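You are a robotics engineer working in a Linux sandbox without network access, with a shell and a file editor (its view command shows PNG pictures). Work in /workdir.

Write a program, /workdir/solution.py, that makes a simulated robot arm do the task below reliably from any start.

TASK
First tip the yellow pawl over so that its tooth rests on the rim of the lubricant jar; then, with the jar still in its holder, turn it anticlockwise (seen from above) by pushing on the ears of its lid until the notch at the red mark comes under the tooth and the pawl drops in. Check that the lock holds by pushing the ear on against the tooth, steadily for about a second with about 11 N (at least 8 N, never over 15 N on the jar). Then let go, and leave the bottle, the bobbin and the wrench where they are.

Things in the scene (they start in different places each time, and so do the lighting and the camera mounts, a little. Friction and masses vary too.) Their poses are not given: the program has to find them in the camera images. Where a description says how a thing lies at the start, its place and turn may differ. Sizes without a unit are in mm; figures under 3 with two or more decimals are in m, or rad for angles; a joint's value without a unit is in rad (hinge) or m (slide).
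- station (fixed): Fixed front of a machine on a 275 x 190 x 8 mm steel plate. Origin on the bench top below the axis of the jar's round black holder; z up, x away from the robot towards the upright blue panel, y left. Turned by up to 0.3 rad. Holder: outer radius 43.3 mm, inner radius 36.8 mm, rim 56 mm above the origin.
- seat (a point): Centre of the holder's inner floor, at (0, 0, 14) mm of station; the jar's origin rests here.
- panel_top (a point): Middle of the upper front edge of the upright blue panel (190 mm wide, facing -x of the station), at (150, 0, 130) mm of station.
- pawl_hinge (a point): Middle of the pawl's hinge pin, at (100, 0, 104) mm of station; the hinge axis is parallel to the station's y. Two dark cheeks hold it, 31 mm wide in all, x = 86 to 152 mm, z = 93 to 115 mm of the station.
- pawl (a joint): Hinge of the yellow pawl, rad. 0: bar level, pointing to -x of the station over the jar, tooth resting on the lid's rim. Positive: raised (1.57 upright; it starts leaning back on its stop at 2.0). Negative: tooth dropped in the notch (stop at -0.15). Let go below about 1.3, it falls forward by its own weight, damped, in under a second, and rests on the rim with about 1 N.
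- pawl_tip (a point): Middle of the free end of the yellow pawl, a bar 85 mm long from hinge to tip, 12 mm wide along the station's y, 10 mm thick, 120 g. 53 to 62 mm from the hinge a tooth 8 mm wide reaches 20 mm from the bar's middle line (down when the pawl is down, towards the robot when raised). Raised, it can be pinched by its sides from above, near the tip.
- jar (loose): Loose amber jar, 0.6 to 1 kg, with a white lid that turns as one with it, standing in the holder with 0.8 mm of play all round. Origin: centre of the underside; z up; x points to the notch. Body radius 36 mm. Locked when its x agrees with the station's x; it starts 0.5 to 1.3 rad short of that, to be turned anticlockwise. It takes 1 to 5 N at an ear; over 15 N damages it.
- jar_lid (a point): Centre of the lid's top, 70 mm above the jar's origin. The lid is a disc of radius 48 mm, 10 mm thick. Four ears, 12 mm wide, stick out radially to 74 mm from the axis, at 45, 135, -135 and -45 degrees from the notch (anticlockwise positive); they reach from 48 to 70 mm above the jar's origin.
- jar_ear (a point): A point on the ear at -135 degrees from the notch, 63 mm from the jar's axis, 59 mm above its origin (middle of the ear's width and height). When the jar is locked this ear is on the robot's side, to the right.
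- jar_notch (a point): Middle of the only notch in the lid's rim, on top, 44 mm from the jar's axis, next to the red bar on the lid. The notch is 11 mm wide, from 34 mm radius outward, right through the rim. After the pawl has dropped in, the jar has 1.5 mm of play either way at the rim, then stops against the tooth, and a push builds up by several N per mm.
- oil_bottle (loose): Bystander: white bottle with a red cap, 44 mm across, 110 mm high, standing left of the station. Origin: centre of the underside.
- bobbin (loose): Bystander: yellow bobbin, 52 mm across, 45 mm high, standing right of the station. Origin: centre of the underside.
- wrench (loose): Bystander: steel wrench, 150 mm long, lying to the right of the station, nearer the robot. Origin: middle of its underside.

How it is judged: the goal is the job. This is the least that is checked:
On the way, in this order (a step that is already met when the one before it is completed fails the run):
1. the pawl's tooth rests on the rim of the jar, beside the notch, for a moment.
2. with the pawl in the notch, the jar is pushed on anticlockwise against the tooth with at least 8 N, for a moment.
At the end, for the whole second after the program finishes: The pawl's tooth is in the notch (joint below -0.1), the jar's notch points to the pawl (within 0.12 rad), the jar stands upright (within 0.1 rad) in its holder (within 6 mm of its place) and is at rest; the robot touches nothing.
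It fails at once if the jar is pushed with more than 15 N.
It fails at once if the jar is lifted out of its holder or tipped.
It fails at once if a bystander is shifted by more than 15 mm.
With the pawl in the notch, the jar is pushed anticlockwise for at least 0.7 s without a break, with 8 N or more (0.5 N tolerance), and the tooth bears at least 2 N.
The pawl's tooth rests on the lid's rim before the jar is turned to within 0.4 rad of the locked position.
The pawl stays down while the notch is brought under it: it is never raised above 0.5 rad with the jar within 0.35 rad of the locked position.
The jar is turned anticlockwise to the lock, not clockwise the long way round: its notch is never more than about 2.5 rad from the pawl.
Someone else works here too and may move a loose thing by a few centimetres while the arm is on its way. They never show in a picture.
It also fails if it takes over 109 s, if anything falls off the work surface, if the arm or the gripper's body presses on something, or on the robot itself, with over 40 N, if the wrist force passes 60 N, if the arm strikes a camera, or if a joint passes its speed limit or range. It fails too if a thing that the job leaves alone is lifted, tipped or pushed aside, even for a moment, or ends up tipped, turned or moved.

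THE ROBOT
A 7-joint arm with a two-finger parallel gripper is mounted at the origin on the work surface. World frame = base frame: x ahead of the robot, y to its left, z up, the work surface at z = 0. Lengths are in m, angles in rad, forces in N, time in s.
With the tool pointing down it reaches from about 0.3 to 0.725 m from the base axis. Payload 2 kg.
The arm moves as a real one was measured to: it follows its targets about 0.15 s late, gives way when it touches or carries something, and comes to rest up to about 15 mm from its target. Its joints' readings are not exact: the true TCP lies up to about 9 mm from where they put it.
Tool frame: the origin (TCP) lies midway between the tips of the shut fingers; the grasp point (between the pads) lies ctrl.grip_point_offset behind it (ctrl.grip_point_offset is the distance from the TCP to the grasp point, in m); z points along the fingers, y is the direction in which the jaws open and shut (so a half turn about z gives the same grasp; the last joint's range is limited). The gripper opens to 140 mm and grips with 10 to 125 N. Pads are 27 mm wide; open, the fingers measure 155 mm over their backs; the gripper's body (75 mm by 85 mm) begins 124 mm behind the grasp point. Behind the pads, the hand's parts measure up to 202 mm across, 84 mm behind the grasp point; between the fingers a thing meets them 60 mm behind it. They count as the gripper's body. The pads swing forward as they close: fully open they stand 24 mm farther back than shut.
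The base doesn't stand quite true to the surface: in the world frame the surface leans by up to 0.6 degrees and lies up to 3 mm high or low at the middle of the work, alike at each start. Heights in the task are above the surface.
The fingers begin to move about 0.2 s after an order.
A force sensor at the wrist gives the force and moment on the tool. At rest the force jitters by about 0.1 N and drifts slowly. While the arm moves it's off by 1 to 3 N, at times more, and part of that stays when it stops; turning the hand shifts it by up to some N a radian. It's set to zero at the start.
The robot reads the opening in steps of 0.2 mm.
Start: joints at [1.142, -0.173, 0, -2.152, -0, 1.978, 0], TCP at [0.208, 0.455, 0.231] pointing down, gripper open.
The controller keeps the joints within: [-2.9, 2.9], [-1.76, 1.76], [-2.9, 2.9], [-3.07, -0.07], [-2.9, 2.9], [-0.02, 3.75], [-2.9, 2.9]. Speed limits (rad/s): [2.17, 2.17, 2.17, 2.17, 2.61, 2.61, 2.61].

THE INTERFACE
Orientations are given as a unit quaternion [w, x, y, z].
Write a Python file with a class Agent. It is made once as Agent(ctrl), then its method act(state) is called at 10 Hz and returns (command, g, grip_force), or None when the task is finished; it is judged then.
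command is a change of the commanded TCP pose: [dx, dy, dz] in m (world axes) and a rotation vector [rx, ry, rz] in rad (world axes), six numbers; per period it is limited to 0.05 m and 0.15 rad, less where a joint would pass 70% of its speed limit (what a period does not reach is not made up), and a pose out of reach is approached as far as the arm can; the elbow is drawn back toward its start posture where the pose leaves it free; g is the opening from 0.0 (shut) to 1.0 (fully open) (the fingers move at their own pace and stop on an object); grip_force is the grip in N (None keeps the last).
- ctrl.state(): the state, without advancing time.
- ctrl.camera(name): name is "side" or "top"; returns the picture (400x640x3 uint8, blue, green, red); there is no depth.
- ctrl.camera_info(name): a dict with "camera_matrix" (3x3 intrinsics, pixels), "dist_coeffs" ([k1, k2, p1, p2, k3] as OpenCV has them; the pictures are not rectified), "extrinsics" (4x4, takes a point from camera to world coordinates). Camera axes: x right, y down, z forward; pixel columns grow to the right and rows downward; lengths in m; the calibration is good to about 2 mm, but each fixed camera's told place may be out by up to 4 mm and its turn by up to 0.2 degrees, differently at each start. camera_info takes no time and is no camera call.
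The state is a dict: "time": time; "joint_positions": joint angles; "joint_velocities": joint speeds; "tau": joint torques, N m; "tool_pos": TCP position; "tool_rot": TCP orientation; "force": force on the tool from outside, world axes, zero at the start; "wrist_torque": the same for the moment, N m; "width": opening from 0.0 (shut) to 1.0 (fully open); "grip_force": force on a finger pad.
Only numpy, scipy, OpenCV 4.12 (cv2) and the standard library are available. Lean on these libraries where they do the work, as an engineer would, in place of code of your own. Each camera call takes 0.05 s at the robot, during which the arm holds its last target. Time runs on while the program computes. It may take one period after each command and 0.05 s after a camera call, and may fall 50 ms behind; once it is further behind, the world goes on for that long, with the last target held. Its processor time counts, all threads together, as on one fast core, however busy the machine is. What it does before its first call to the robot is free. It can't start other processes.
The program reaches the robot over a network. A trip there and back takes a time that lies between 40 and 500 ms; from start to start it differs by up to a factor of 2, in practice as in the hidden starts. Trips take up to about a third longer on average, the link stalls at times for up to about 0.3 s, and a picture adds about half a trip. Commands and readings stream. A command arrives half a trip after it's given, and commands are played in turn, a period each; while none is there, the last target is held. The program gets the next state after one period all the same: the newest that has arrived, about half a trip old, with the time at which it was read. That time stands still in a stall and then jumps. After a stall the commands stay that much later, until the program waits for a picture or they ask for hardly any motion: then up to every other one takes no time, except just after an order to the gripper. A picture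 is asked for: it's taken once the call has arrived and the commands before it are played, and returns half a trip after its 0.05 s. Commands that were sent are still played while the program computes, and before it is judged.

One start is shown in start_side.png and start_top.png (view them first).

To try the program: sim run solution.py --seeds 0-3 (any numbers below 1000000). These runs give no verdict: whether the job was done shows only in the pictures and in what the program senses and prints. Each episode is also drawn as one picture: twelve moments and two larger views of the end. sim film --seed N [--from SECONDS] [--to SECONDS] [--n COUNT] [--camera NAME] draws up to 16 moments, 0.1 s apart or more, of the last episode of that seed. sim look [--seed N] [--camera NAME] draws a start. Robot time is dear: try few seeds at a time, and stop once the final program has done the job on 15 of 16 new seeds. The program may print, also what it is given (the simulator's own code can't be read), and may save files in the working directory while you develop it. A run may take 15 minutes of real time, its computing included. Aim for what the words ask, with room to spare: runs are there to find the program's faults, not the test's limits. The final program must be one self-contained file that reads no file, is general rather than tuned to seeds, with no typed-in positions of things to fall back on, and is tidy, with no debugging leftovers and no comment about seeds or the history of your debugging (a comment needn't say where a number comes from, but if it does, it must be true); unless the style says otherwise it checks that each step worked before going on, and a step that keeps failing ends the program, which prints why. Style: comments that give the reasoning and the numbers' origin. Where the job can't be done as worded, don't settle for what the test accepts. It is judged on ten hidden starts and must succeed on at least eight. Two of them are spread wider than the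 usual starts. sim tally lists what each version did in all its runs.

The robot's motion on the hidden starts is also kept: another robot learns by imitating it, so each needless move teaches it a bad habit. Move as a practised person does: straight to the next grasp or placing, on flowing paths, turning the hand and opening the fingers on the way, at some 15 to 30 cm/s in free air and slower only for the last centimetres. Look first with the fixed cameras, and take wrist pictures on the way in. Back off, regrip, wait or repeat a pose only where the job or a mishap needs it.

View /workdir/start_side.png

View /workdir/start_top.png

```bash
cd /workdir; ls -la; sim --help; sim run --help; sim look --help; sim film --help; nproc; python3 -V
```

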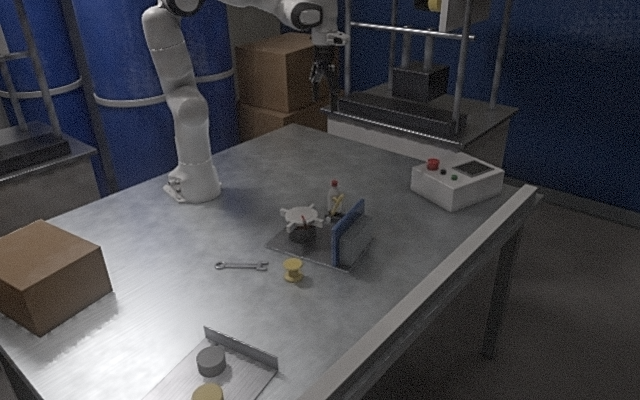

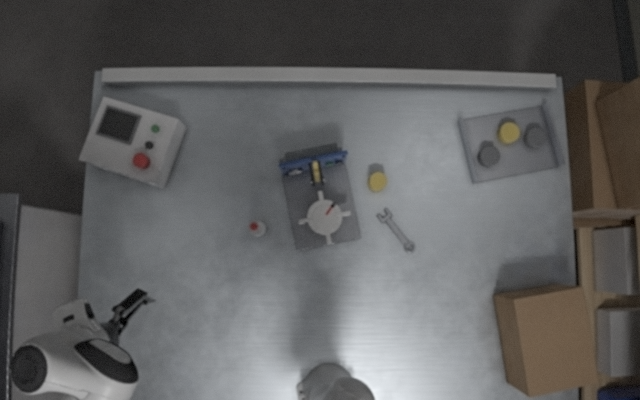

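```text
total 720
drwxr-xr-x  3 agent agent   4096 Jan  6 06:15 .
drwxr-xr-x 23 root  root    4096 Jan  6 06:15 ..
drwxr-xr-x  2 agent agent   4096 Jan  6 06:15 pics
-rw-r--r--  1 agent agent 421803 Jan  1  1970 start_side.png
-rw-r--r--  1 agent agent 302319 Jan  1  1970 start_top.png
usage: sim [-h] {run,look,film,tally} ...

positional arguments:
  {run,look,film,tally}

options:
  -h, --help            show this help message and exit
usage: sim run [-h] [--seeds SEEDS] [--film] program

positional arguments:
  program

options:
  -h, --help     show this help message and exit
  --seeds SEEDS
  --film
usage: sim look [-h] [--seed SEED] [--camera CAMERA]

options:
  -h, --help       show this help message and exit
  --seed SEED
  --camera CAMERA
usage: sim film [-h] [--seed SEED] [--from START] [--to STOP] [--n N]
                [--camera CAMERA]

options:
  -h, --help       show this help message and exit
  --seed SEED
  --from START
  --to STOP
  --n N
  --camera CAMERA
4
Python 3.13.15
```

```bash
cd /workdir; mkdir -p dev; cat > dev/grab.py <<'E'
import numpy as np, cv2, pickle, time, os
class Agent:
    def __init__(s, ctrl):
        s.c=ctrl
    def act(s, st):
        c=s.c
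        d={'st':st,'off':c.grip_point_offset}
        for n in ('top','side'):
            d[n+'_info']=c.camera_info(n)
            d[n]=[]
            for i in range(3):
                d[n].append(c.camera(n)); print(c.state()['time'])
        k=0
        while os.path.exists(f'/workdir/dev/g{k}.pkl'): k+=1
        pickle.dump(d,open(f'/workdir/dev/g{k}.pkl','wb'))
        print(k, st, d['off'], d['top_info'], d['side_info'], [a for a in dir(c) if a[0]!='_'])
        return None
E
sim run dev/grab.py --seeds 0-1; ls pics dev
python3 -c "
import cv2,numpy as np
a=cv2.imread('start_top.png')[130:270,240:420];b=cv2.imread('start_side.png')[160:300,230:410]
cv2.imwrite('dev/z.png',cv2.resize(np.hstack([a,b]),None,fx=5,fy=5,interpolation=cv2.INTER_CUBIC))"
```

View /workdir/dev/z.png

```text
seed 0: ran (3.14 s)
  peaks (forces smoothed over 0.04 s; joint_speed as a share of its limit): {'wrist_N': 0.06, 'joint_speed': 0.0}
  printed:
    0.225
    0.5333
    0.8417
    1.1583
    1.45
    1.7583
    1 {'time': 0.0, 'joint_positions': array([ 1.14199782e+00, -1.74199105e-01,  4.61831511e-06, -2.15320824e+00,
           -9.38398710e-08,  1.97835286e+00,  4.34233159e-06]), 'joint_velocities': array([-0.00247077, -0.00132564, -0.00224308,  0.00039918,  0.00149833,
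            0.00405164,  0.00022423]), 'tau': array([ -0.12988953, -25.60572307,  -0.24862753,  24.09741339,
             0.64722994,   2.64107521,   0.09485599]), 'tool_pos': array([0.20765837, 0.45423329, 0.23087751]), 'tool_rot': array([ 1.77723904e-04,  8.41361400e-01,  5.40472837e-01, -2.75842394e-04]), 'force': array([0., 0., 0.]), 'wrist_torque': array([-0.00328486, -0.00212477, -0.00494095]), 'grip_force': 0.0, 'width': 0.9998999999999999} 0.0188 {'camera_matrix': array([[426.79303669,   0.        , 317.71582914],
           [  0.        , 426.79303669, 200.47899667],
           [  0.        ,   0.        ,   1.        ]]), 'dist_coeffs': array([-0.09067256,  0.        ,  0.        ,  0.        ,  0.        ]), 'extrinsics': array([[-0.00589782, -0.99278683,  0.1197478 ,  0.39187192],
           [-0.99997485,  0.00538361, -0.00461714,  0.02956545],
           [ 0.00393916, -0.11977202, -0.99279361,  1.26081787],
           [ 0.        ,  0.        ,  0.        ,  1.        ]])} {'camera_matrix': array([[486.22751069,   0.        , 316.04374566],
           [  0.        , 486.22751069, 199.19370352],
           [  0.        ,   0.        ,   1.        ]]), 'dist_coeffs': array([0.01554938, 0.        , 0.        , 0.        , 0.        ]), 'extrinsics': array([[ 0.7378235 ,  0.31859822, -0.59507282,  1.36132782],
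           [ 0.67495201, -0.33843468,  0.65566894, -0.88958029],
           [ 0.00750168, -0.88541354, -0.46474356,  0.78071847],
           [ 0.        ,  0.        ,  0.        ,  1.        ]])} ['IKError', 'camera', 'camera_info', 'grip_point_offset', 'state']
seed 1: ran (2.63 s)
  peaks (forces smoothed over 0.04 s; joint_speed as a share of its limit): {'wrist_N': 0.06, 'joint_speed': 0.0}
  printed:
    0.1583
    0.3917
    0.6083
    0.8333
    1.0417
    1.275
    0 {'time': 0.0, 'joint_positions': array([ 1.14200064e+00, -1.74196523e-01,  6.89518680e-07, -2.15321105e+00,
            7.01976548e-07,  1.97836031e+00, -1.22601426e-06]), 'joint_velocities': array([-0.00210488, -0.00039642,  0.00253066,  0.00256376,  0.00181241,
            0.00215239,  0.00094108]), 'tau': array([ -0.12436826, -25.56463959,  -0.2288772 ,  24.1463187 ,
             0.6838266 ,   2.65685415,   0.09421273]), 'tool_pos': array([0.20765906, 0.45423425, 0.23087555]), 'tool_rot': array([ 1.76571018e-04,  8.41360265e-01,  5.40474604e-01, -2.75355461e-04]), 'force': array([0., 0., 0.]), 'wrist_torque': array([ 0.00487578, -0.01115555,  0.00330048]), 'grip_force': 0.0, 'width': 0.9998999999999999} 0.0188 {'camera_matrix': array([[426.79303669,   0.        , 317.71582914],
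           [  0.        , 426.79303669, 200.47899667],
           [  0.        ,   0.        ,   1.        ]]), 'dist_coeffs': array([-0.09067256,  0.        ,  0.        ,  0.        ,  0.        ]), 'extrinsics': array([[-2.04311228e-02, -9.91603768e-01,  1.27689220e-01,
             3.76056037e-01],
           [-9.99790802e-01,  2.01412111e-02, -3.56136372e-03,
             3.91069373e-02],
           [ 9.59646149e-04, -1.27735270e-01, -9.91807834e-01,
             1.28417196e+00],
           [ 0.00000000e+00,  0.00000000e+00,  0.00000000e+00,
             1.00000000e+00]])} {'camera_matrix': array([[486.22751069,   0.        , 316.04374566],
           [  0.        , 486.22751069, 199.19370352],
           [  0.        ,   0.        ,   1.        ]]), 'dist_coeffs': array([0.01554938, 0.        , 0.        , 0.        , 0.        ]), 'extrinsics': array([[ 0.74927329,  0.29555104, -0.5926543 ,  1.36054927],
           [ 0.66163865, -0.37285315,  0.65054963, -0.87467677],
           [-0.02870241, -0.87956246, -0.4749169 ,  0.79594844],
           [ 0.        ,  0.        ,  0.        ,  1.        ]])} ['IKError', 'camera', 'camera_info', 'grip_point_offset', 'state']
2 run
dev:
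g0.pkl
g1.pkl
grab.py

pics:
```

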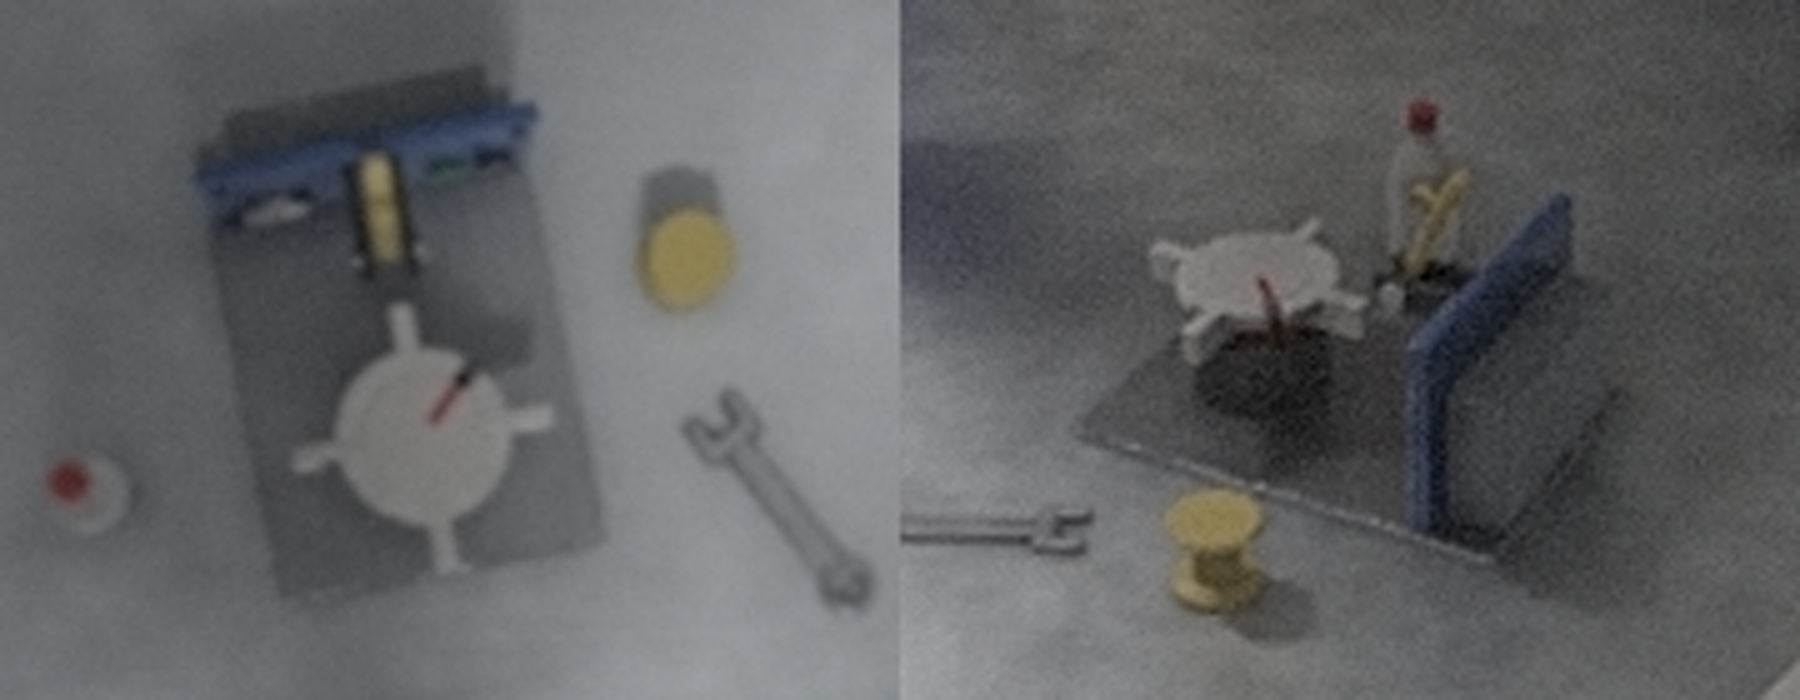

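```bash
cd /workdir; cat > dev/grab.py <<'E'
import numpy as np, cv2, pickle, time, os
class Agent:
    def __init__(s, ctrl):
        s.c=ctrl
    def act(s, st):
        c=s.c
        d={'st':st}
        for n in ('top','side'):
            d[n+'_info']=c.camera_info(n)
            d[n]=[c.camera(n)]
        k=int(abs(d['top_info']['extrinsics'][0,3])*1e7)%100000
        pickle.dump(d,open(f'/workdir/dev/g{k}.pkl','wb'))
        print(k, c.state()['time'])
        return None
E
sim run dev/grab.py --seeds 2-13 | grep -v peaks | paste - - -; ls pics dev
cat > dev/mont.py <<'E'
import cv2,numpy as np,pickle,glob
T=[];S=[]
for f in sorted(glob.glob('dev/g*.pkl')):
    d=pickle.load(open(f,'rb'))
    T.append(d['top'][0][100:310,200:450]);S.append(d['side'][0][130:340,200:450])
for n,L in(('t',T),('s',S)):
    L+= [L[0]*0]*(15-len(L))
    cv2.imwrite(f'dev/m{n}.png',cv2.resize(np.vstack([np.hstack(L[i:i+5]) for i in(0,5,10)]),None,fx=1.6,fy=1.6,interpolation=cv2.INTER_CUBIC))
E
python3 dev/mont.py
```

View /workdir/dev/mt.png

View /workdir/dev/ms.png

```text
seed 2: ran (1.74 s)	  printed:	    55903 0.3833
seed 3: ran (1.8 s)	  printed:	    99001 0.4333
seed 4: ran (2.02 s)	  printed:	    82028 0.625
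seed 5: ran (1.88 s)	  printed:	    67420 0.4917
seed 6: ran (1.95 s)	  printed:	    45045 0.5583
seed 7: ran (1.78 s)	  printed:	    55738 0.425
seed 8: ran (1.79 s)	  printed:	    63536 0.425
seed 9: ran (1.77 s)	  printed:	    50199 0.4083
seed 10: ran (1.82 s)	  printed:	    26697 0.4417
seed 11: ran (1.89 s)	  printed:	    39997 0.5167
seed 12: ran (1.86 s)	  printed:	    54009 0.4833
seed 13: ran (1.9 s)	  printed:	    10099 0.5167
12 run		
dev:
g0.pkl
g1.pkl
g10099.pkl
g26697.pkl
g39997.pkl
g45045.pkl
g50199.pkl
g54009.pkl
g55738.pkl
g55903.pkl
g63536.pkl
g67420.pkl
g82028.pkl
g99001.pkl
grab.py
z.png

pics:
```

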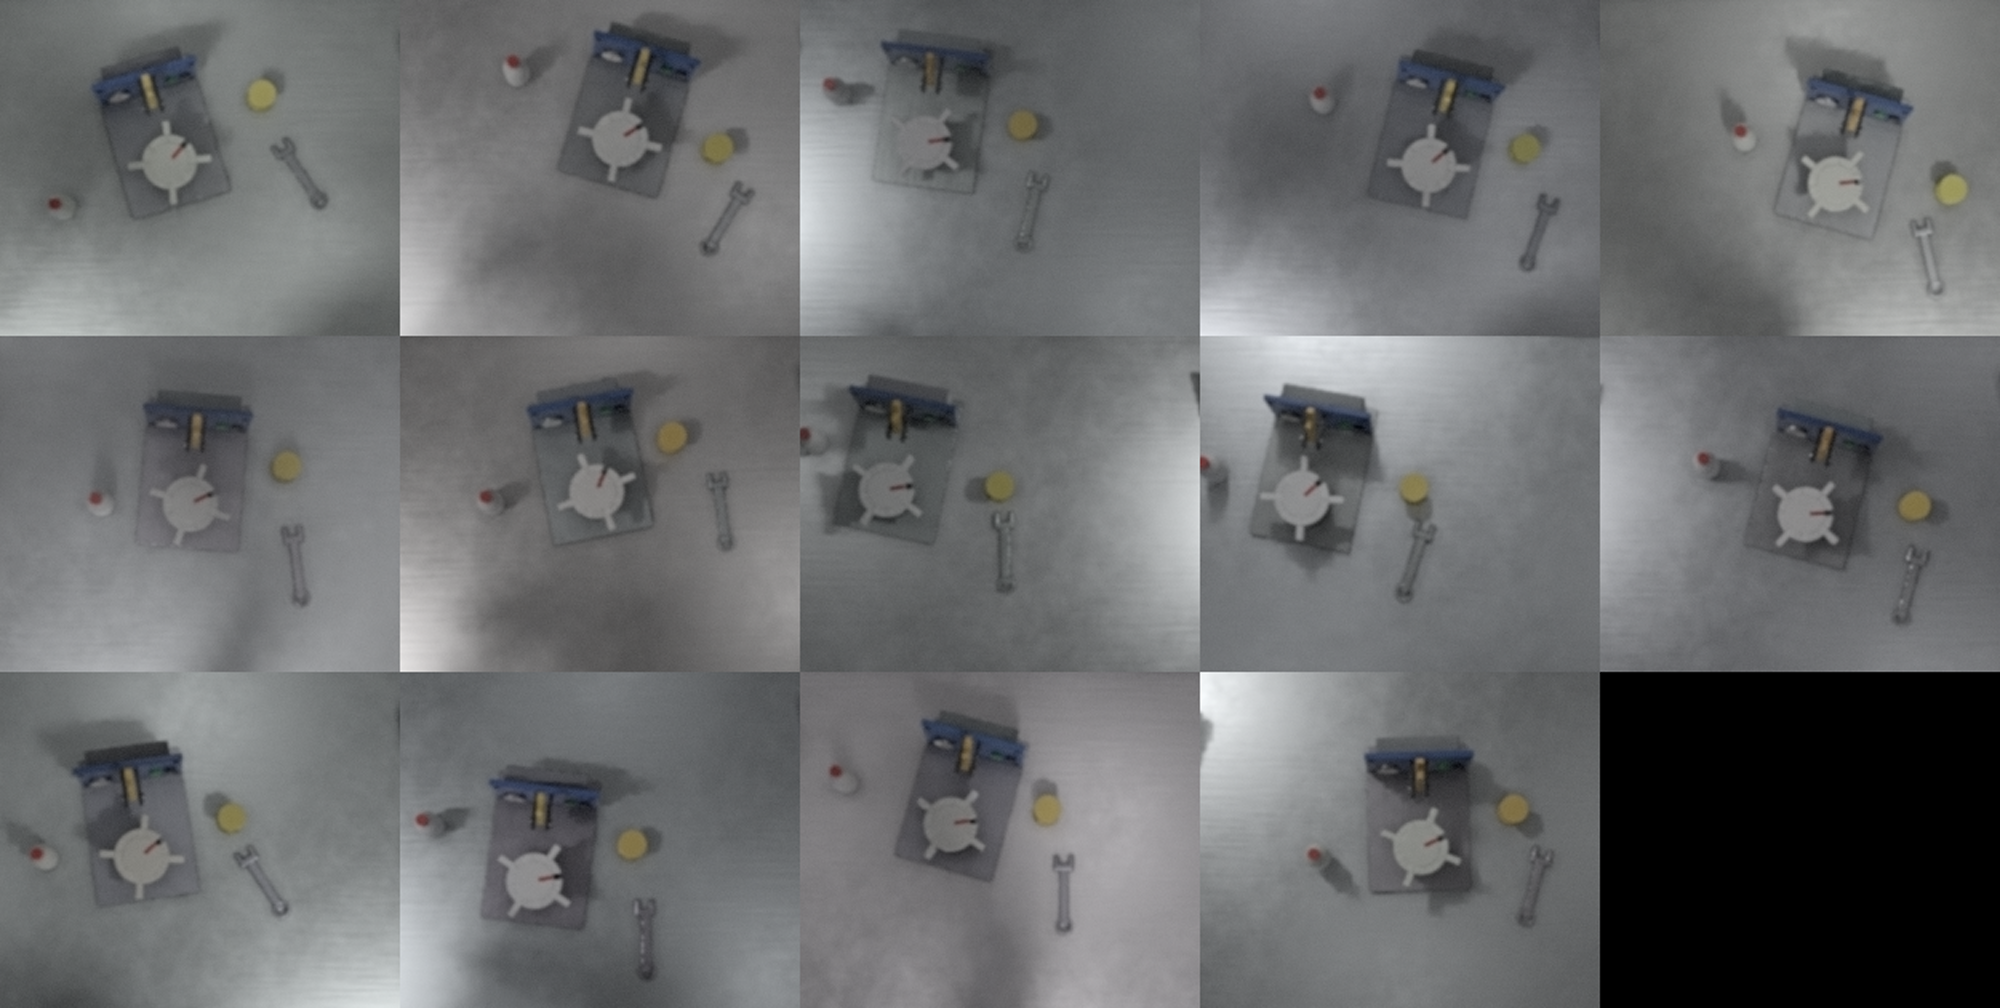

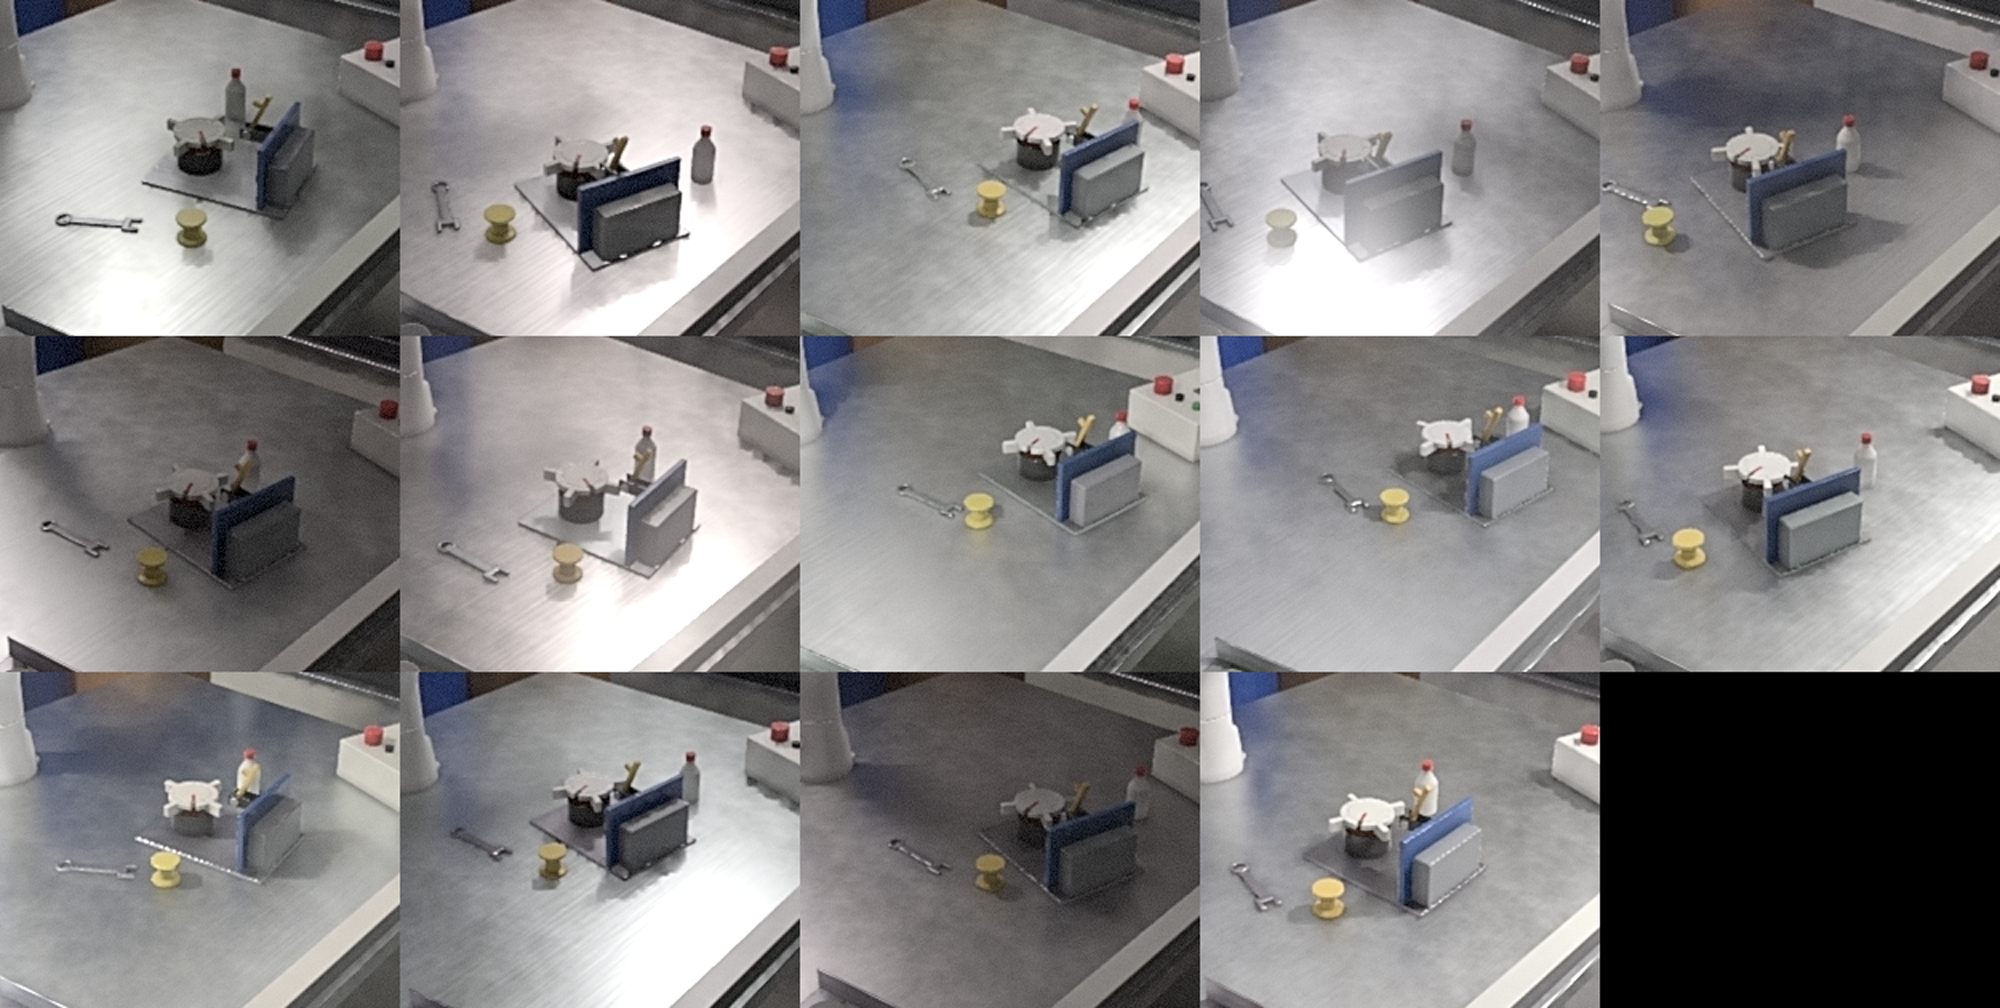

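```bash
cd /workdir; cat > dev/vis.py <<'E'
import cv2
import numpy as np
from scipy.ndimage import map_coordinates
from scipy.optimize import minimize

MM = 1e-3
LID_Z, LID_R, EAR_R, EAR_HALF = 84*MM, 48*MM, 74*MM, 6*MM
HINGE = np.array([100, 0, 104])*MM
PAWL_RAISED = 2.0

def rot_z(a):
    c, s = np.cos(a), np.sin(a)
    return np.array([[c, -s, 0], [s, c, 0], [0, 0, 1]])

def place(points, x, y, yaw):
    return np.asarray(points) @ rot_z(yaw).T + [x, y, 0]

def grid(*axes):
    return np.stack(np.meshgrid(*axes, indexing="ij"), -1).reshape(-1, len(axes))

class Picture:
    def __init__(self, image, info):
        self.K, self.k = info["camera_matrix"], info["dist_coeffs"]
        self.pose = info["extrinsics"]
        b, g, r = cv2.split(cv2.GaussianBlur(image.astype(np.float32), (0, 0), 0.6))
        self.grey = (b+g+r)/3
        norm = self.grey+20
        self.blue = (b-r)/norm
        self.red = (r-g)/norm
        self.yellow = ((r+g)/2-b)/norm
    def project(self, p):
        c = (np.asarray(p).reshape(-1,3)-self.pose[:3, 3]) @ self.pose[:3, :3]
        n = c[:, :2]/c[:, 2:]
        n = n*(1+self.k[0]*(n**2).sum(1, keepdims=True))
        return n @ self.K[:2, :2].T+self.K[:2, 2]
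    def sample(self, ch, p, shift=0):
        return map_coordinates(ch, (self.project(p)+shift).T[::-1], order=1, mode="nearest")

def lid_outline():
    a = np.radians([d for d in range(0, 360, 5) if abs(d % 90-45) > 12 and 12 < d < 348])
    n = [np.c_[np.cos(a), np.sin(a), 0*a]]
    p = [n[0]*LID_R]
    for k in range(4):
        R = rot_z(np.pi/4+k*np.pi/2).T
        for side in (-1, 1):
            p.append(grid(np.linspace(53*MM, 71*MM, 6), [side*EAR_HALF], [0]) @ R)
            n.append(np.tile([0, side, 0], (6, 1)) @ R)
        p.append(grid([EAR_R], [-2*MM, 2*MM], [0]) @ R)
        n.append(np.tile([1, 0, 0], (2, 1)) @ R)
    return np.vstack(p)+[0, 0, LID_Z], np.vstack(n)

def maximise(f, x0, step):
    x0=np.asarray(x0,float); step=np.asarray(step)
    r = minimize(lambda u: -f(x0+u*step), 0*x0, method="Nelder-Mead",
                 options=dict(initial_simplex=np.vstack([0*x0, np.eye(len(x0))]), xatol=0.03, fatol=np.inf))
    return x0+r.x*step, -r.fun

def find_panel(top):
    xs, ys = np.arange(0.3, 0.95, 3*MM), np.arange(-0.4, 0.4, 3*MM)
    pts = grid(xs, ys, [0.13])
    blue = top.sample(top.blue, pts).reshape(len(xs), len(ys))
    mask = (blue-np.median(blue) > 0.2).astype(np.uint8)
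    n, lab = cv2.connectedComponents(cv2.morphologyEx(mask, cv2.MORPH_CLOSE, np.ones((9, 9))))
    best=None
    for i in range(1, n):
        xy = pts[lab.ravel() == i, :2]
        if len(xy)<100: continue
        c, size, ang = cv2.minAreaRect((xy/MM).astype(np.float32))
        yaw = (np.radians(ang)+np.pi/4) % (np.pi/2)-np.pi/4
        e=abs(max(size)-190)
        if best is None or e<best[0]: best=(e,np.array(c)*MM,yaw,size)
    return best

P,N=lid_outline()
BAR=grid(np.linspace(12*MM,30*MM,7),[0],[LID_Z])
def lid_score(pic,x,y,a):
    d=pic.sample(pic.grey,place(P-2.5*MM*N,x,y,a))-pic.sample(pic.grey,place(P+2.5*MM*N,x,y,a))
    return np.tanh(d/25).mean()
def bar_score(pic,x,y,a,shift=0):
    return pic.sample(pic.red,place(BAR,x,y,a),shift).mean()-np.mean([pic.sample(pic.red,place(BAR+[0,s*8*MM,0],x,y,a),shift) for s in(-1,1)])
def pawl_points(ang, along, across, up=(0,)):
    g=grid(along,across,up)
    c,s=np.cos(ang),np.sin(ang)
    return HINGE+g@np.array([[-c,0,s],[0,1,0],[s,0,c]])
def locate(top):
    e,c,yaw,size=find_panel(top)
    c0=c-0.15*np.array([np.cos(yaw),np.sin(yaw)])
    # disc
    off=grid(np.arange(-30,31,2)*MM,np.arange(-30,31,2)*MM,[0])+[*c0,0]
    a=np.linspace(0,2*np.pi,40,endpoint=False); ring=np.c_[np.cos(a),np.sin(a),0*a]
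    f=lambda r: top.sample(top.grey,off[:,None]+ring*r+[0,0,LID_Z]).reshape(len(off),-1)
    x,y,_=off[np.tanh((f(LID_R-3*MM)-f(LID_R+3*MM))/25).mean(1).argmax()]
    an=np.arange(-np.pi,np.pi,0.05)
    a=an[np.argmax([bar_score(top,x,y,t) for t in an])]
    (x,y,a),sc=maximise(lambda p:lid_score(top,*p)+bar_score(top,*p),[x,y,a],[2*MM,2*MM,0.05])
    al=np.linspace(15*MM,80*MM,14)
    pin=pawl_points(2.0,al,[-3*MM,0,3*MM],[5*MM]); pout=pawl_points(2.0,al,[-10*MM,10*MM],[5*MM])
    ps=lambda t: top.sample(top.yellow,place(pin,x,y,t)).mean()-top.sample(top.yellow,place(pout,x,y,t)).mean()
    an=yaw+np.arange(-.2,.2,.004); s=[ps(t) for t in an]; yp=an[np.argmax(s)]
    ys=np.r_[-90:-19:5,20:91:5]*MM
    (xb,yb),sb=maximise(lambda p: (top.sample(top.blue,place(grid([p[0]-3*MM],ys,[.13]),x,y,p[1]))-top.sample(top.blue,place(grid([p[0]+3*MM],ys,[.13]),x,y,p[1]))).mean(),[.16,yp],[2*MM,.02])
    return dict(x=x,y=y,a=a,sc=sc,bar=bar_score(top,x,y,a),yaw0=yaw,yp=yp,ps=max(s),yb=yb,xb=xb,sb=sb,dx=(c0[0]-x),dy=c0[1]-y,L=max(size)*MM)
def side_shift(side,x,y,yaw,a):
    pin=place(pawl_points(2.0,np.linspace(20*MM,82*MM,14),[-3*MM,3*MM],[-2*MM,2*MM]),x,y,yaw)
    tooth=place(pawl_points(2.0,[57.5*MM],[-2*MM,2*MM],[-8*MM,-12*MM,-16*MM]),x,y,yaw)
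    pin=np.vstack([pin,tooth])
    f=lambda s: side.sample(side.yellow,pin,s).mean()
    g=grid(np.arange(-6,6.1,1),np.arange(-6,6.1,1))
    s1=maximise(f,g[np.argmax([f(s) for s in g])],[.5,.5])
    f2=lambda s: bar_score(side,x,y,a,s)
    s2=maximise(lambda s:f(s)+f2(s),s1[0],[.5,.5])
    return s1,s2
if __name__=='__main__':
    import pickle,glob,time
    T=[]
    for f in sorted(glob.glob('dev/g*.pkl')):
        d=pickle.load(open(f,'rb')); t=time.time()
        top=Picture(d['top'][0],d['top_info']); r=locate(top)
        print(f[4:10],' '.join(f'{k}={v:.4f}' for k,v in r.items()),round(time.time()-t,2))
        side=Picture(d['side'][0],d['side_info'])
        s1,s2=side_shift(side,r['x'],r['y'],r['yb'],r['a']); print('      ',s1[0].round(1),round(s1[1],2),s2[0].round(1),round(s2[1],2))
        row=[]
        for n,pic,sh in(('top',top,0),('side',side,s2[0])):
            c=pic.project(place([[.05,0,.1]],r['x'],r['y'],r['yb']))[0].astype(int)-50
            im=cv2.resize(d[n][0][c[1]:c[1]+100,c[0]:c[0]+100],None,fx=4,fy=4,interpolation=cv2.INTER_CUBIC)
            pts=np.vstack([place(P,r['x'],r['y'],r['a']),place(np.vstack([pawl_points(2.,np.linspace(0,.085,6),[0]),grid([.15,.162],[-.095,.095],[.13])]),r['x'],r['y'],r['yb'])])
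            for u in pic.project(pts)+sh: cv2.circle(im,tuple(np.round((u-c+.5)*4-.5).astype(int)),1,(0,255,0),-1)
            row.append(im)
        T.append(np.vstack(row))
    cv2.imwrite('dev/z.png',np.vstack([np.hstack(T[:5]),np.hstack(T[5:10])]))
E
python3 dev/vis.py
```

View /workdir/dev/z.png

```text
g0.pkl x=0.5304 y=0.0693 a=-0.7040 sc=0.9381 bar=0.0967 yaw0=0.3148 yp=0.2868 ps=0.1496 yb=0.2676 xb=0.1643 sb=0.1400 dx=-0.0000 dy=-0.0074 L=0.1822 0.08
       [0.4 2.3] 0.22 [0.6 2. ] 0.3
g1.pkl x=0.5734 y=-0.0299 a=-1.0067 sc=0.9500 bar=0.1012 yaw0=-0.2915 yp=-0.2915 ps=0.1768 yb=-0.2875 xb=0.1636 sb=0.1601 dx=-0.0065 dy=0.0003 L=0.1830 0.07
       [-2.1  0.4] 0.26 [-2.  0.] 0.34
g10099 x=0.5671 y=0.1536 a=-1.4451 sc=0.5273 bar=0.0831 yaw0=-0.1651 yp=-0.1291 ps=0.1294 yb=-0.1354 xb=0.1617 sb=0.1189 dx=0.0036 dy=-0.0009 L=0.1761 0.05
       [-4.1 -0.9] 0.2 [-4.  -1.2] 0.26
g26697 x=0.5051 y=-0.0479 a=-0.8366 sc=0.9235 bar=0.0803 yaw0=-0.2040 yp=-0.2520 ps=0.1626 yb=-0.2190 xb=0.1646 sb=0.1401 dx=-0.0021 dy=-0.0007 L=0.1806 0.05
       [-0.6 -3.3] 0.05 [-0.7 -2.4] 0.08
g39997 x=0.4908 y=-0.0359 a=-1.4797 sc=0.8525 bar=0.0729 yaw0=-0.3070 yp=-0.2870 ps=0.1580 yb=-0.2974 xb=0.1649 sb=0.1290 dx=0.0023 dy=0.0036 L=0.1813 0.05
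       [ 1.4 -0.6] 0.22 [ 1.1 -1. ] 0.27
Traceback (most recent call last):
  File "/workdir/dev/vis.py", line 118, in <module>
    top=Picture(d['top'][0],d['top_info']); r=locate(top)
                                              ~~~~~~^^^^^
  File "/workdir/dev/vis.py", line 86, in locate
    e,c,yaw,size=find_panel(top)
    ^^^^^^^^^^^^
TypeError: cannot unpack non-iterable NoneType object
```

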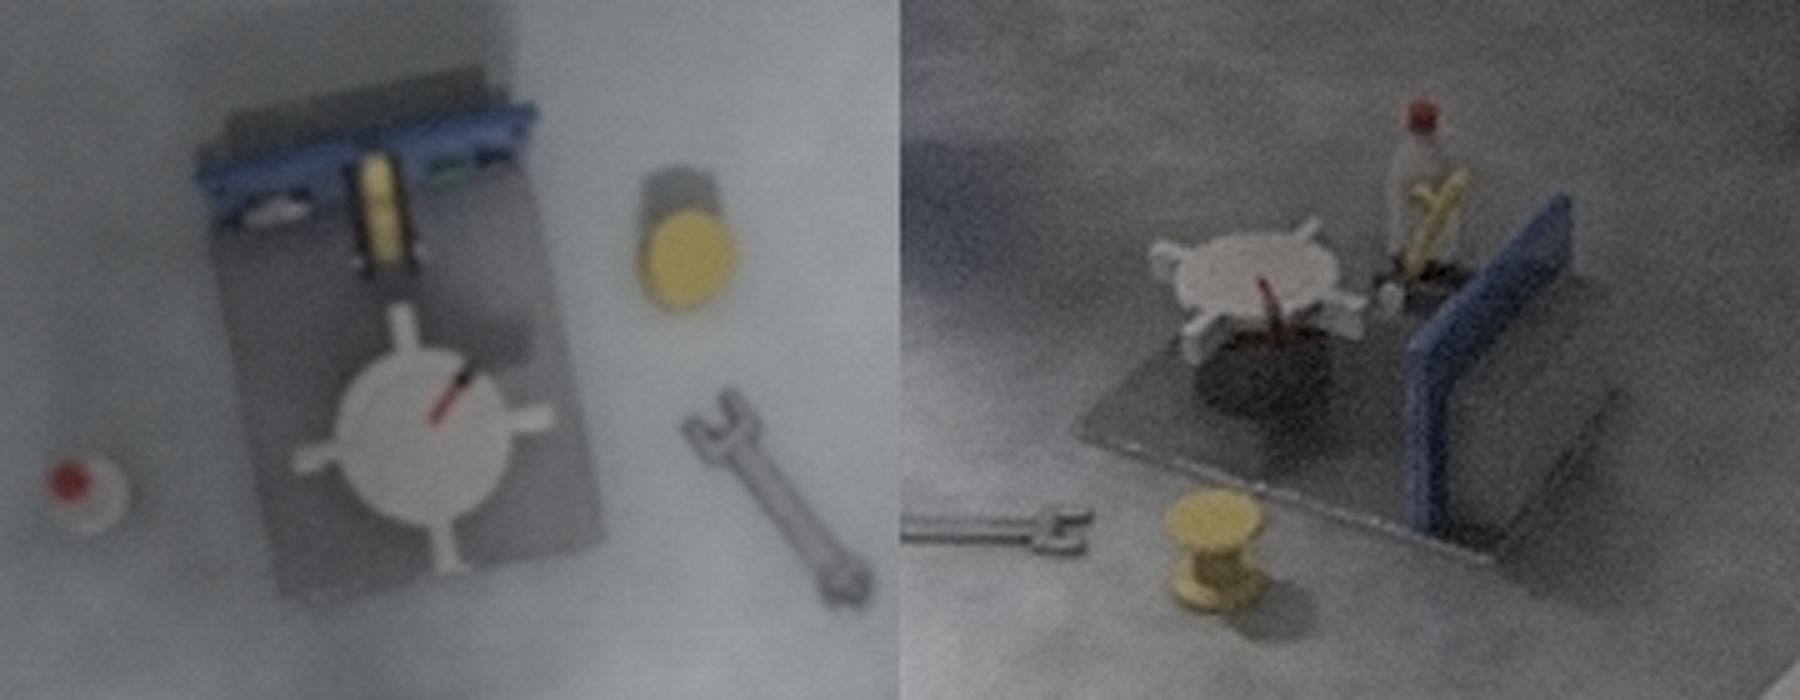

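```bash
cd /workdir; python3 - <<'E'
s=open('dev/vis.py').read()
a=s.index('def find_panel'); b=s.index('P,N=lid')
s=s[:a]+'''def find_panel(top):
    cell=4*MM
    xs, ys = np.arange(0.35, 0.95, cell), np.arange(-0.45, 0.45, cell)
    blue = top.sample(top.blue, grid(xs, ys, [0.13])).reshape(len(xs), len(ys))
    k=np.arange(-30,31)*cell
    best=(-np.inf,)
    for yaw in np.arange(-0.7,0.71,0.05):
        u,v,_=np.abs(grid(k,k,[0])@rot_z(yaw)).T
        inside=(u<10*MM)&(v<95*MM); around=(u<35*MM)&(v<115*MM)&~inside
        kern=(inside/inside.sum()-around/around.sum()).reshape(len(k),-1)
        _,sc,_,(j,i)=cv2.minMaxLoc(cv2.filter2D(blue,-1,kern))
        if sc>best[0]: best=(sc,np.array([xs[i],ys[j]]),yaw,[sc*1000])
    return best

'''+s[b:]
open('dev/vis.py','w').write(s)
E
python3 dev/vis.py
```

View /workdir/dev/z.png

```text
g0.pkl x=0.5304 y=0.0693 a=-0.7040 sc=0.9380 bar=0.0966 yaw0=0.2500 yp=0.2860 ps=0.1496 yb=0.2678 xb=0.1643 sb=0.1400 dx=0.0022 dy=0.0036 L=0.2135 0.15
       [0.4 2.3] 0.22 [0.6 2. ] 0.3
g1.pkl x=0.5734 y=-0.0299 a=-1.0071 sc=0.9500 bar=0.1012 yaw0=-0.3000 yp=-0.2920 ps=0.1768 yb=-0.2878 xb=0.1636 sb=0.1601 dx=0.0053 dy=0.0002 L=0.2157 0.15
       [-2.1  0.4] 0.26 [-2.  0.] 0.34
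g10099 x=0.5671 y=0.1536 a=-1.4455 sc=0.5273 bar=0.0830 yaw0=-0.1500 yp=-0.1260 ps=0.1294 yb=-0.1355 xb=0.1617 sb=0.1189 dx=0.0026 dy=-0.0052 L=0.1550 0.14
       [-4.1 -0.9] 0.2 [-4.  -1.2] 0.26
g26697 x=0.5051 y=-0.0479 a=-0.8364 sc=0.9235 bar=0.0803 yaw0=-0.2000 yp=-0.2520 ps=0.1626 yb=-0.2191 xb=0.1645 sb=0.1401 dx=0.0019 dy=-0.0043 L=0.2108 0.13
       [-0.5 -3.3] 0.05 [-0.7 -2.4] 0.08
g39997 x=0.4908 y=-0.0359 a=-1.4796 sc=0.8525 bar=0.0729 yaw0=-0.3000 yp=-0.2880 ps=0.1581 yb=-0.2973 xb=0.1649 sb=0.1290 dx=0.0039 dy=-0.0017 L=0.2033 0.11
       [ 1.4 -0.6] 0.22 [ 1.1 -1. ] 0.27
g45045 x=0.5256 y=0.0220 a=-1.1093 sc=0.6927 bar=0.0813 yaw0=-0.1000 yp=-0.0600 ps=0.1300 yb=-0.0779 xb=0.1631 sb=0.0943 dx=0.0032 dy=0.0030 L=0.1266 0.1
       [2.5 0.5] 0.25 [2.4 0.3] 0.35
g50199 x=0.5507 y=0.0172 a=-0.4007 sc=0.9019 bar=0.0842 yaw0=0.1500 yp=0.1380 ps=0.1519 yb=0.1639 xb=0.1620 sb=0.1555 dx=0.0030 dy=0.0024 L=0.2135 0.1
       [-2.8 -1.4] 0.16 [-2.8 -1.5] 0.2
g54009 x=0.5425 y=0.2068 a=-1.4050 sc=0.7533 bar=0.0739 yaw0=-0.2000 yp=-0.1520 ps=0.1237 yb=-0.1920 xb=0.1609 sb=0.1243 dx=0.0045 dy=0.0010 L=0.1648 0.1
       [-1.4  1.4] 0.27 [-1.3 -0.6] 0.31
g55738 x=0.5272 y=0.2024 a=-0.8051 sc=0.9052 bar=0.0970 yaw0=-0.2000 yp=-0.1480 ps=0.1328 yb=-0.1430 xb=0.1601 sb=0.1033 dx=-0.0002 dy=0.0014 L=0.1781 0.1
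       [-1.1 -0.5] 0.19 [-0.5 -1. ] 0.26
g55903 x=0.5054 y=-0.0058 a=-1.5006 sc=0.9700 bar=0.0805 yaw0=-0.2500 yp=-0.2740 ps=0.1348 yb=-0.2461 xb=0.1616 sb=0.1573 dx=0.0032 dy=-0.0031 L=0.1974 0.11
       [1.2 0.8] 0.21 [ 1.3 -0.3] 0.26
g63536 x=0.4864 y=0.0974 a=-0.8280 sc=0.8634 bar=0.0884 yaw0=0.1500 yp=0.2020 ps=0.1526 yb=0.1709 xb=0.1646 sb=0.1112 dx=0.0032 dy=0.0062 L=0.1774 0.11
       [0.1 0.3] 0.23 [ 0.2 -0.4] 0.32
g67420 x=0.4417 y=0.1236 a=-1.3947 sc=0.9745 bar=0.0989 yaw0=-0.1500 yp=-0.1100 ps=0.1600 yb=-0.1155 xb=0.1650 sb=0.1633 dx=0.0040 dy=-0.0032 L=0.2439 0.13
       [-1.4  0.2] 0.21 [-1.1 -0.3] 0.24
g82028 x=0.5550 y=0.1149 a=-1.4097 sc=0.8639 bar=0.0827 yaw0=-0.2500 yp=-0.2220 ps=0.1834 yb=-0.2466 xb=0.1629 sb=0.1469 dx=0.0017 dy=0.0002 L=0.2169 0.15
       [-1.4  0.1] 0.22 [-1.4 -0.3] 0.29
g99001 x=0.4908 y=-0.0044 a=-1.1285 sc=0.9291 bar=0.0889 yaw0=0.0500 yp=0.0260 ps=0.1243 yb=0.0476 xb=0.1614 sb=0.1597 dx=0.0054 dy=-0.0011 L=0.2265 0.12
       [0.3 1.5] 0.25 [0.6 0.8] 0.34
```

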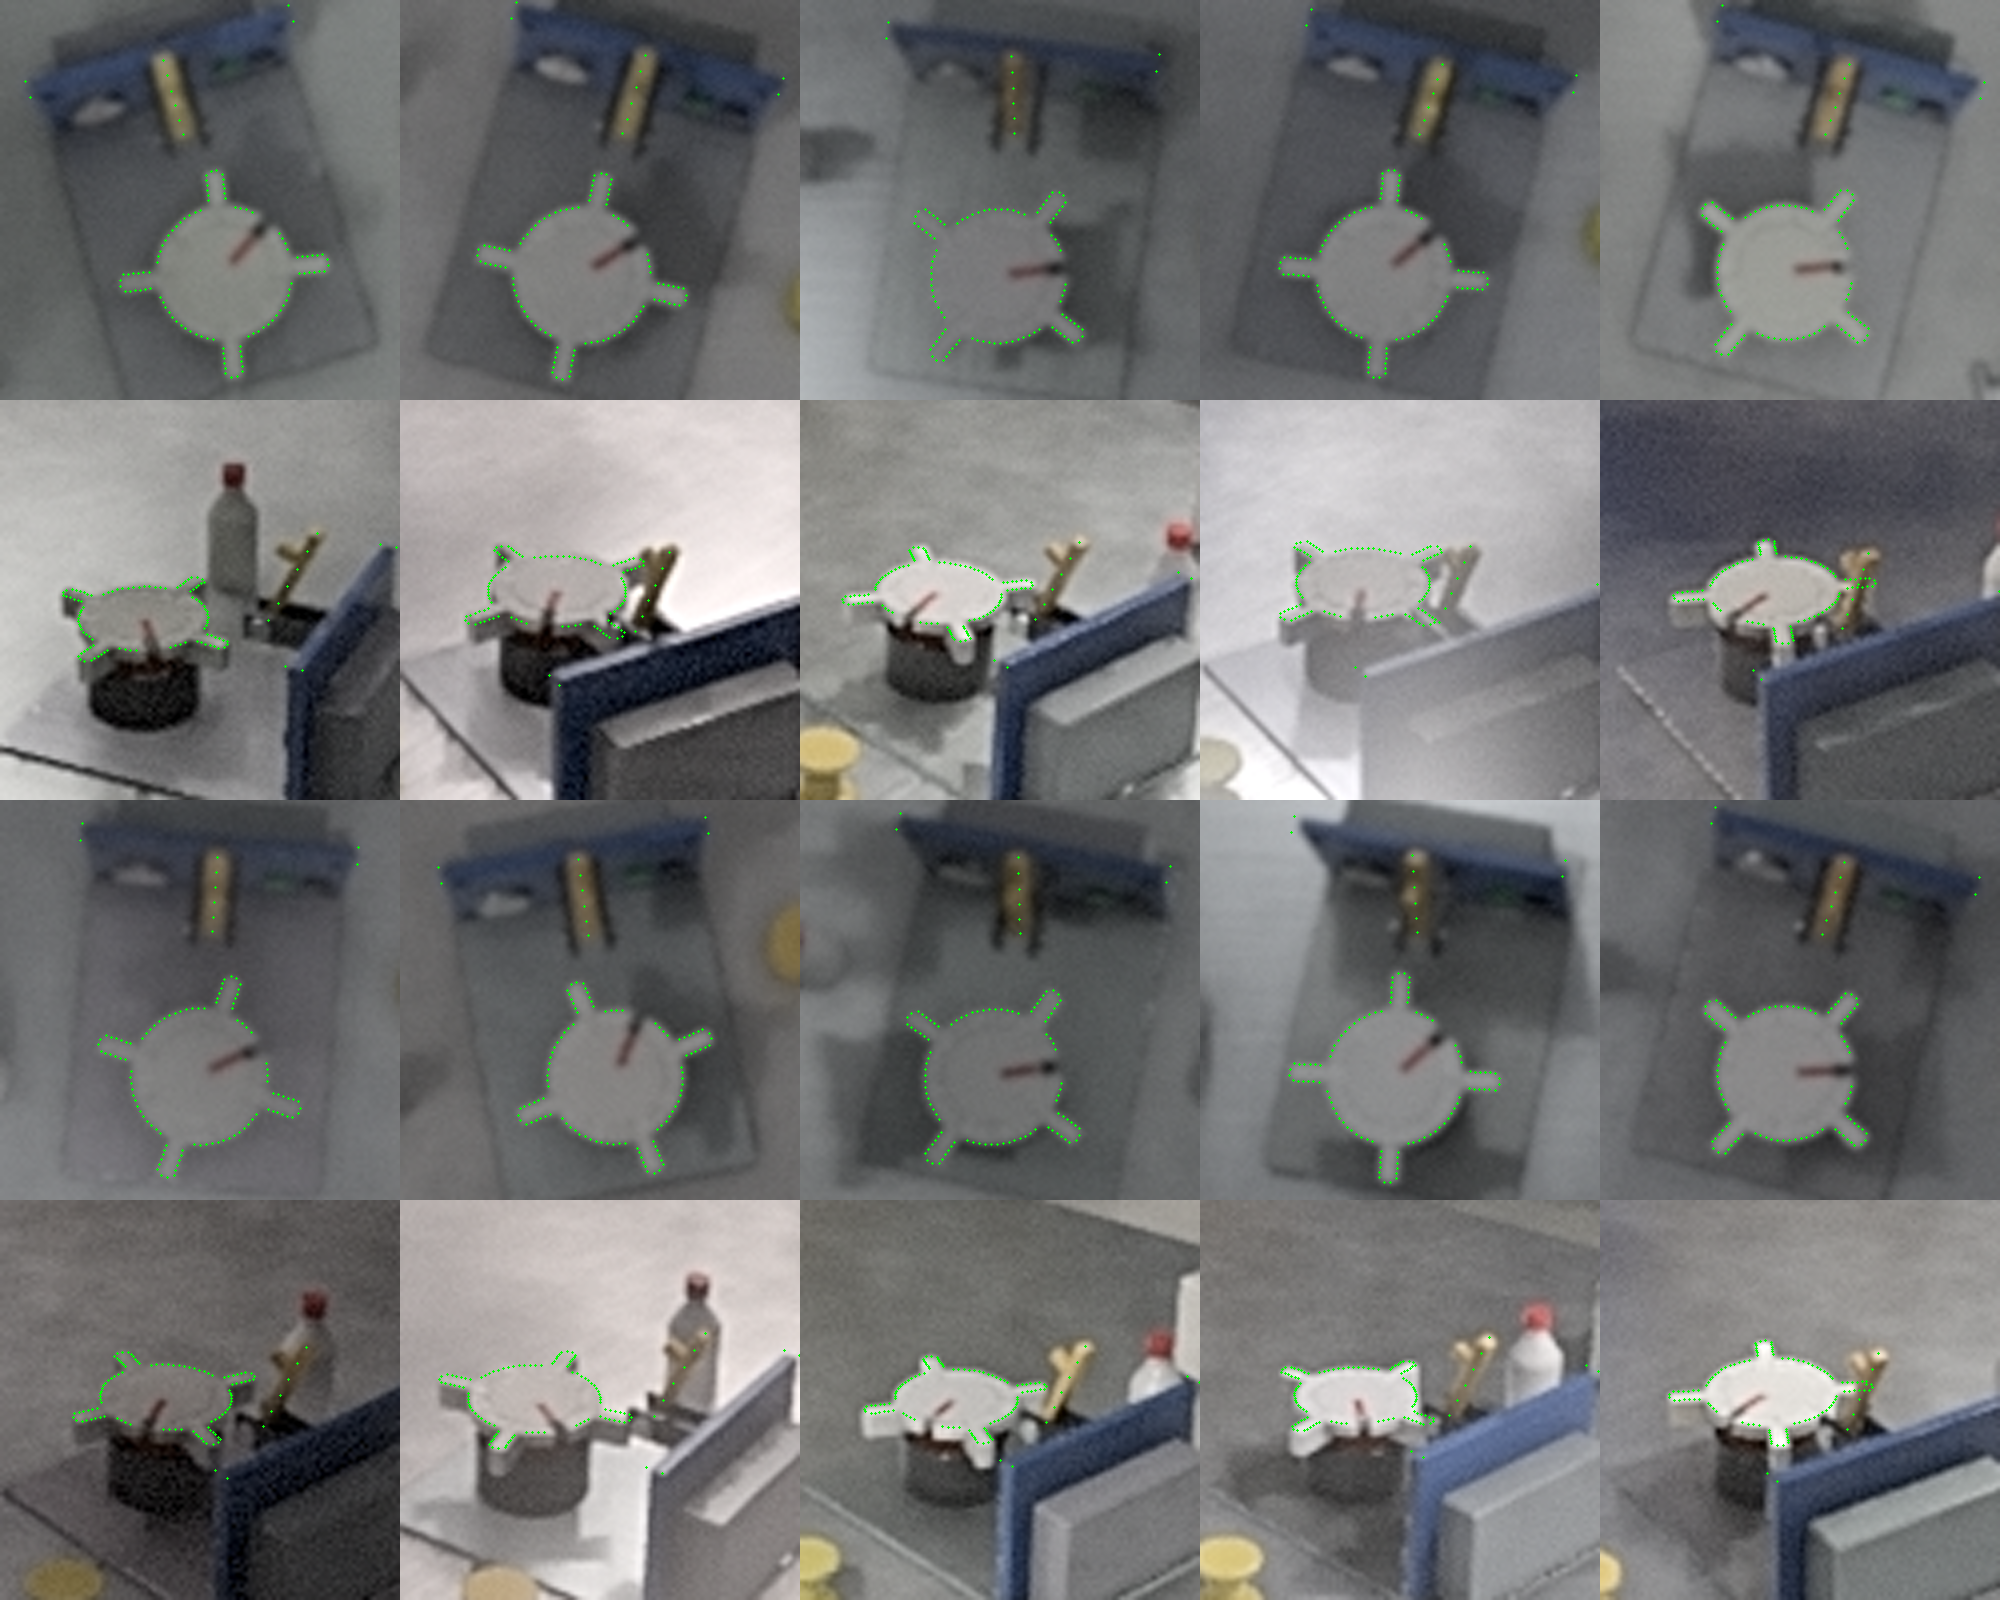

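```bash
cd /workdir; cat > dev/exp_base.py <<'E'
import pickle
from scipy.spatial.transform import Rotation as Rot
from scipy.interpolate import CubicSpline
class Base:
    def __init__(s, ctrl):
        s.c=ctrl; s.gen=None; s.log=[]; s.pics=[]; s.tag=''
    def act(s, st):
        s.st=st
        if s.gen is None:
            s.p=st['tool_pos'].copy(); R=Rot.from_quat(np.roll(st['tool_rot'],-1)).as_matrix(); s.h=np.arctan2(R[1,0],R[0,0]); s.gen=s.run()
        try: p,h=next(s.gen)
        except StopIteration:
            k=int(abs(s.c.camera_info('top')['extrinsics'][0,3])*1e7)%100000
            pickle.dump(dict(log=s.log,pics=s.pics,r=s.r,info={n:s.c.camera_info(n) for n in('top','side')}),open(f'/workdir/dev/{NAME}{k}.pkl','wb')); print(k); return None
        cmd=np.r_[p-s.p,0,0,h-s.h]; s.p=np.array(p); s.h=h
        s.log.append(dict(st,p=s.p,h=h,tag=s.tag))
        return cmd,0.0,40
    def snap(s,*names):
        for n in names: s.pics.append((n,s.c.camera(n),len(s.log)))
    def go(s,p,h,T):
        p0,h0=s.p,s.h; n=int(round(T*10))
        for i in range(1,n+1):
            u=i/n; u=u*u*(3-2*u); yield p0+(p-p0)*u,h0+(h-h0)*u
    def wait(s,T):
        for i in range(int(round(T*10))): yield s.p,s.h
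E
cat > dev/e1.py <<'E'
NAME='a'
class Agent(Base):
    def run(s):
        s.snap('top','side')
        r=s.r=locate(Picture(s.pics[0][1],s.c.camera_info('top'))); x,y,yaw,a=r['x'],r['y'],r['yb'],r['a']
        W=lambda *p: place(np.array(p)*MM,x,y,yaw)
        s.tag='go'; yield from s.go(W(165,0,215),yaw+np.pi/2,2.5); yield from s.go(W(165,0,162),s.h,.7)
        yield from s.wait(1); s.snap('top','side')
        s.tag='tip'; yield from s.go(W(60,0,162),s.h,1.2)
        pol=lambda t,r,z: np.array([x+r*np.cos(t),y+r*np.sin(t),z])
        t0=a+np.radians(225)-.5; t1=yaw+np.radians(225)-.2
        s.tag='over'; yield from s.go(pol(t0,.074,.11),t0-np.pi,1.5)
        yield from s.wait(1); s.snap('top','side')
        s.tag='arc'
        for t in np.arange(t0,t1,.04): yield pol(t,.074,.11),t-np.pi
        s.tag='rest'; yield from s.wait(1); s.snap('top','side')
        s.tag='slow'
        for t in np.arange(t,t+.3,.007): yield pol(t,.074,.11),s.h
        s.tag='rest'; yield from s.wait(1)
        s.tag='back'
        for t in np.arange(t,t-.2,-.01): yield pol(t,.074,.11),s.h
        s.tag='rest'; yield from s.wait(1)
E
mk(){ (sed '/^if __name__/,$d' dev/vis.py; cat dev/exp_base.py dev/$1.py) > dev/run_$1.py; }; mk e1; sim run dev/run_e1.py --seeds 0-2; ls pics; python3 -c "import matplotlib"
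```

```text
seed 0: ran (23.87 s, 0.09 s of it while the program computed)
  peaks (forces smoothed over 0.04 s; joint_speed as a share of its limit): {'wrist_N': 4.43, 'joint_speed': 0.62}
  printed:
    18719
seed 1: ran (23.72 s, 0.08 s of it while the program computed)
  peaks (forces smoothed over 0.04 s; joint_speed as a share of its limit): {'wrist_N': 4.61, 'joint_speed': 0.61}
  printed:
    60560
seed 2: ran (24.5 s, 0.14 s of it while the program computed)
  peaks (forces smoothed over 0.04 s; joint_speed as a share of its limit): {'wrist_N': 4.6, 'joint_speed': 0.64}
  printed:
    55903
seed 0 drawn, picture: /workdir/pics/film_17_0.png
seed 1 drawn, picture: /workdir/pics/film_17_1.png
seed 2 drawn, picture: /workdir/pics/film_17_2.png
3 run
film_17_0.png
film_17_1.png
film_17_2.png
Traceback (most recent call last):
  File "<string>", line 1, in <module>
    import matplotlib
ModuleNotFoundError: No module named 'matplotlib'
```

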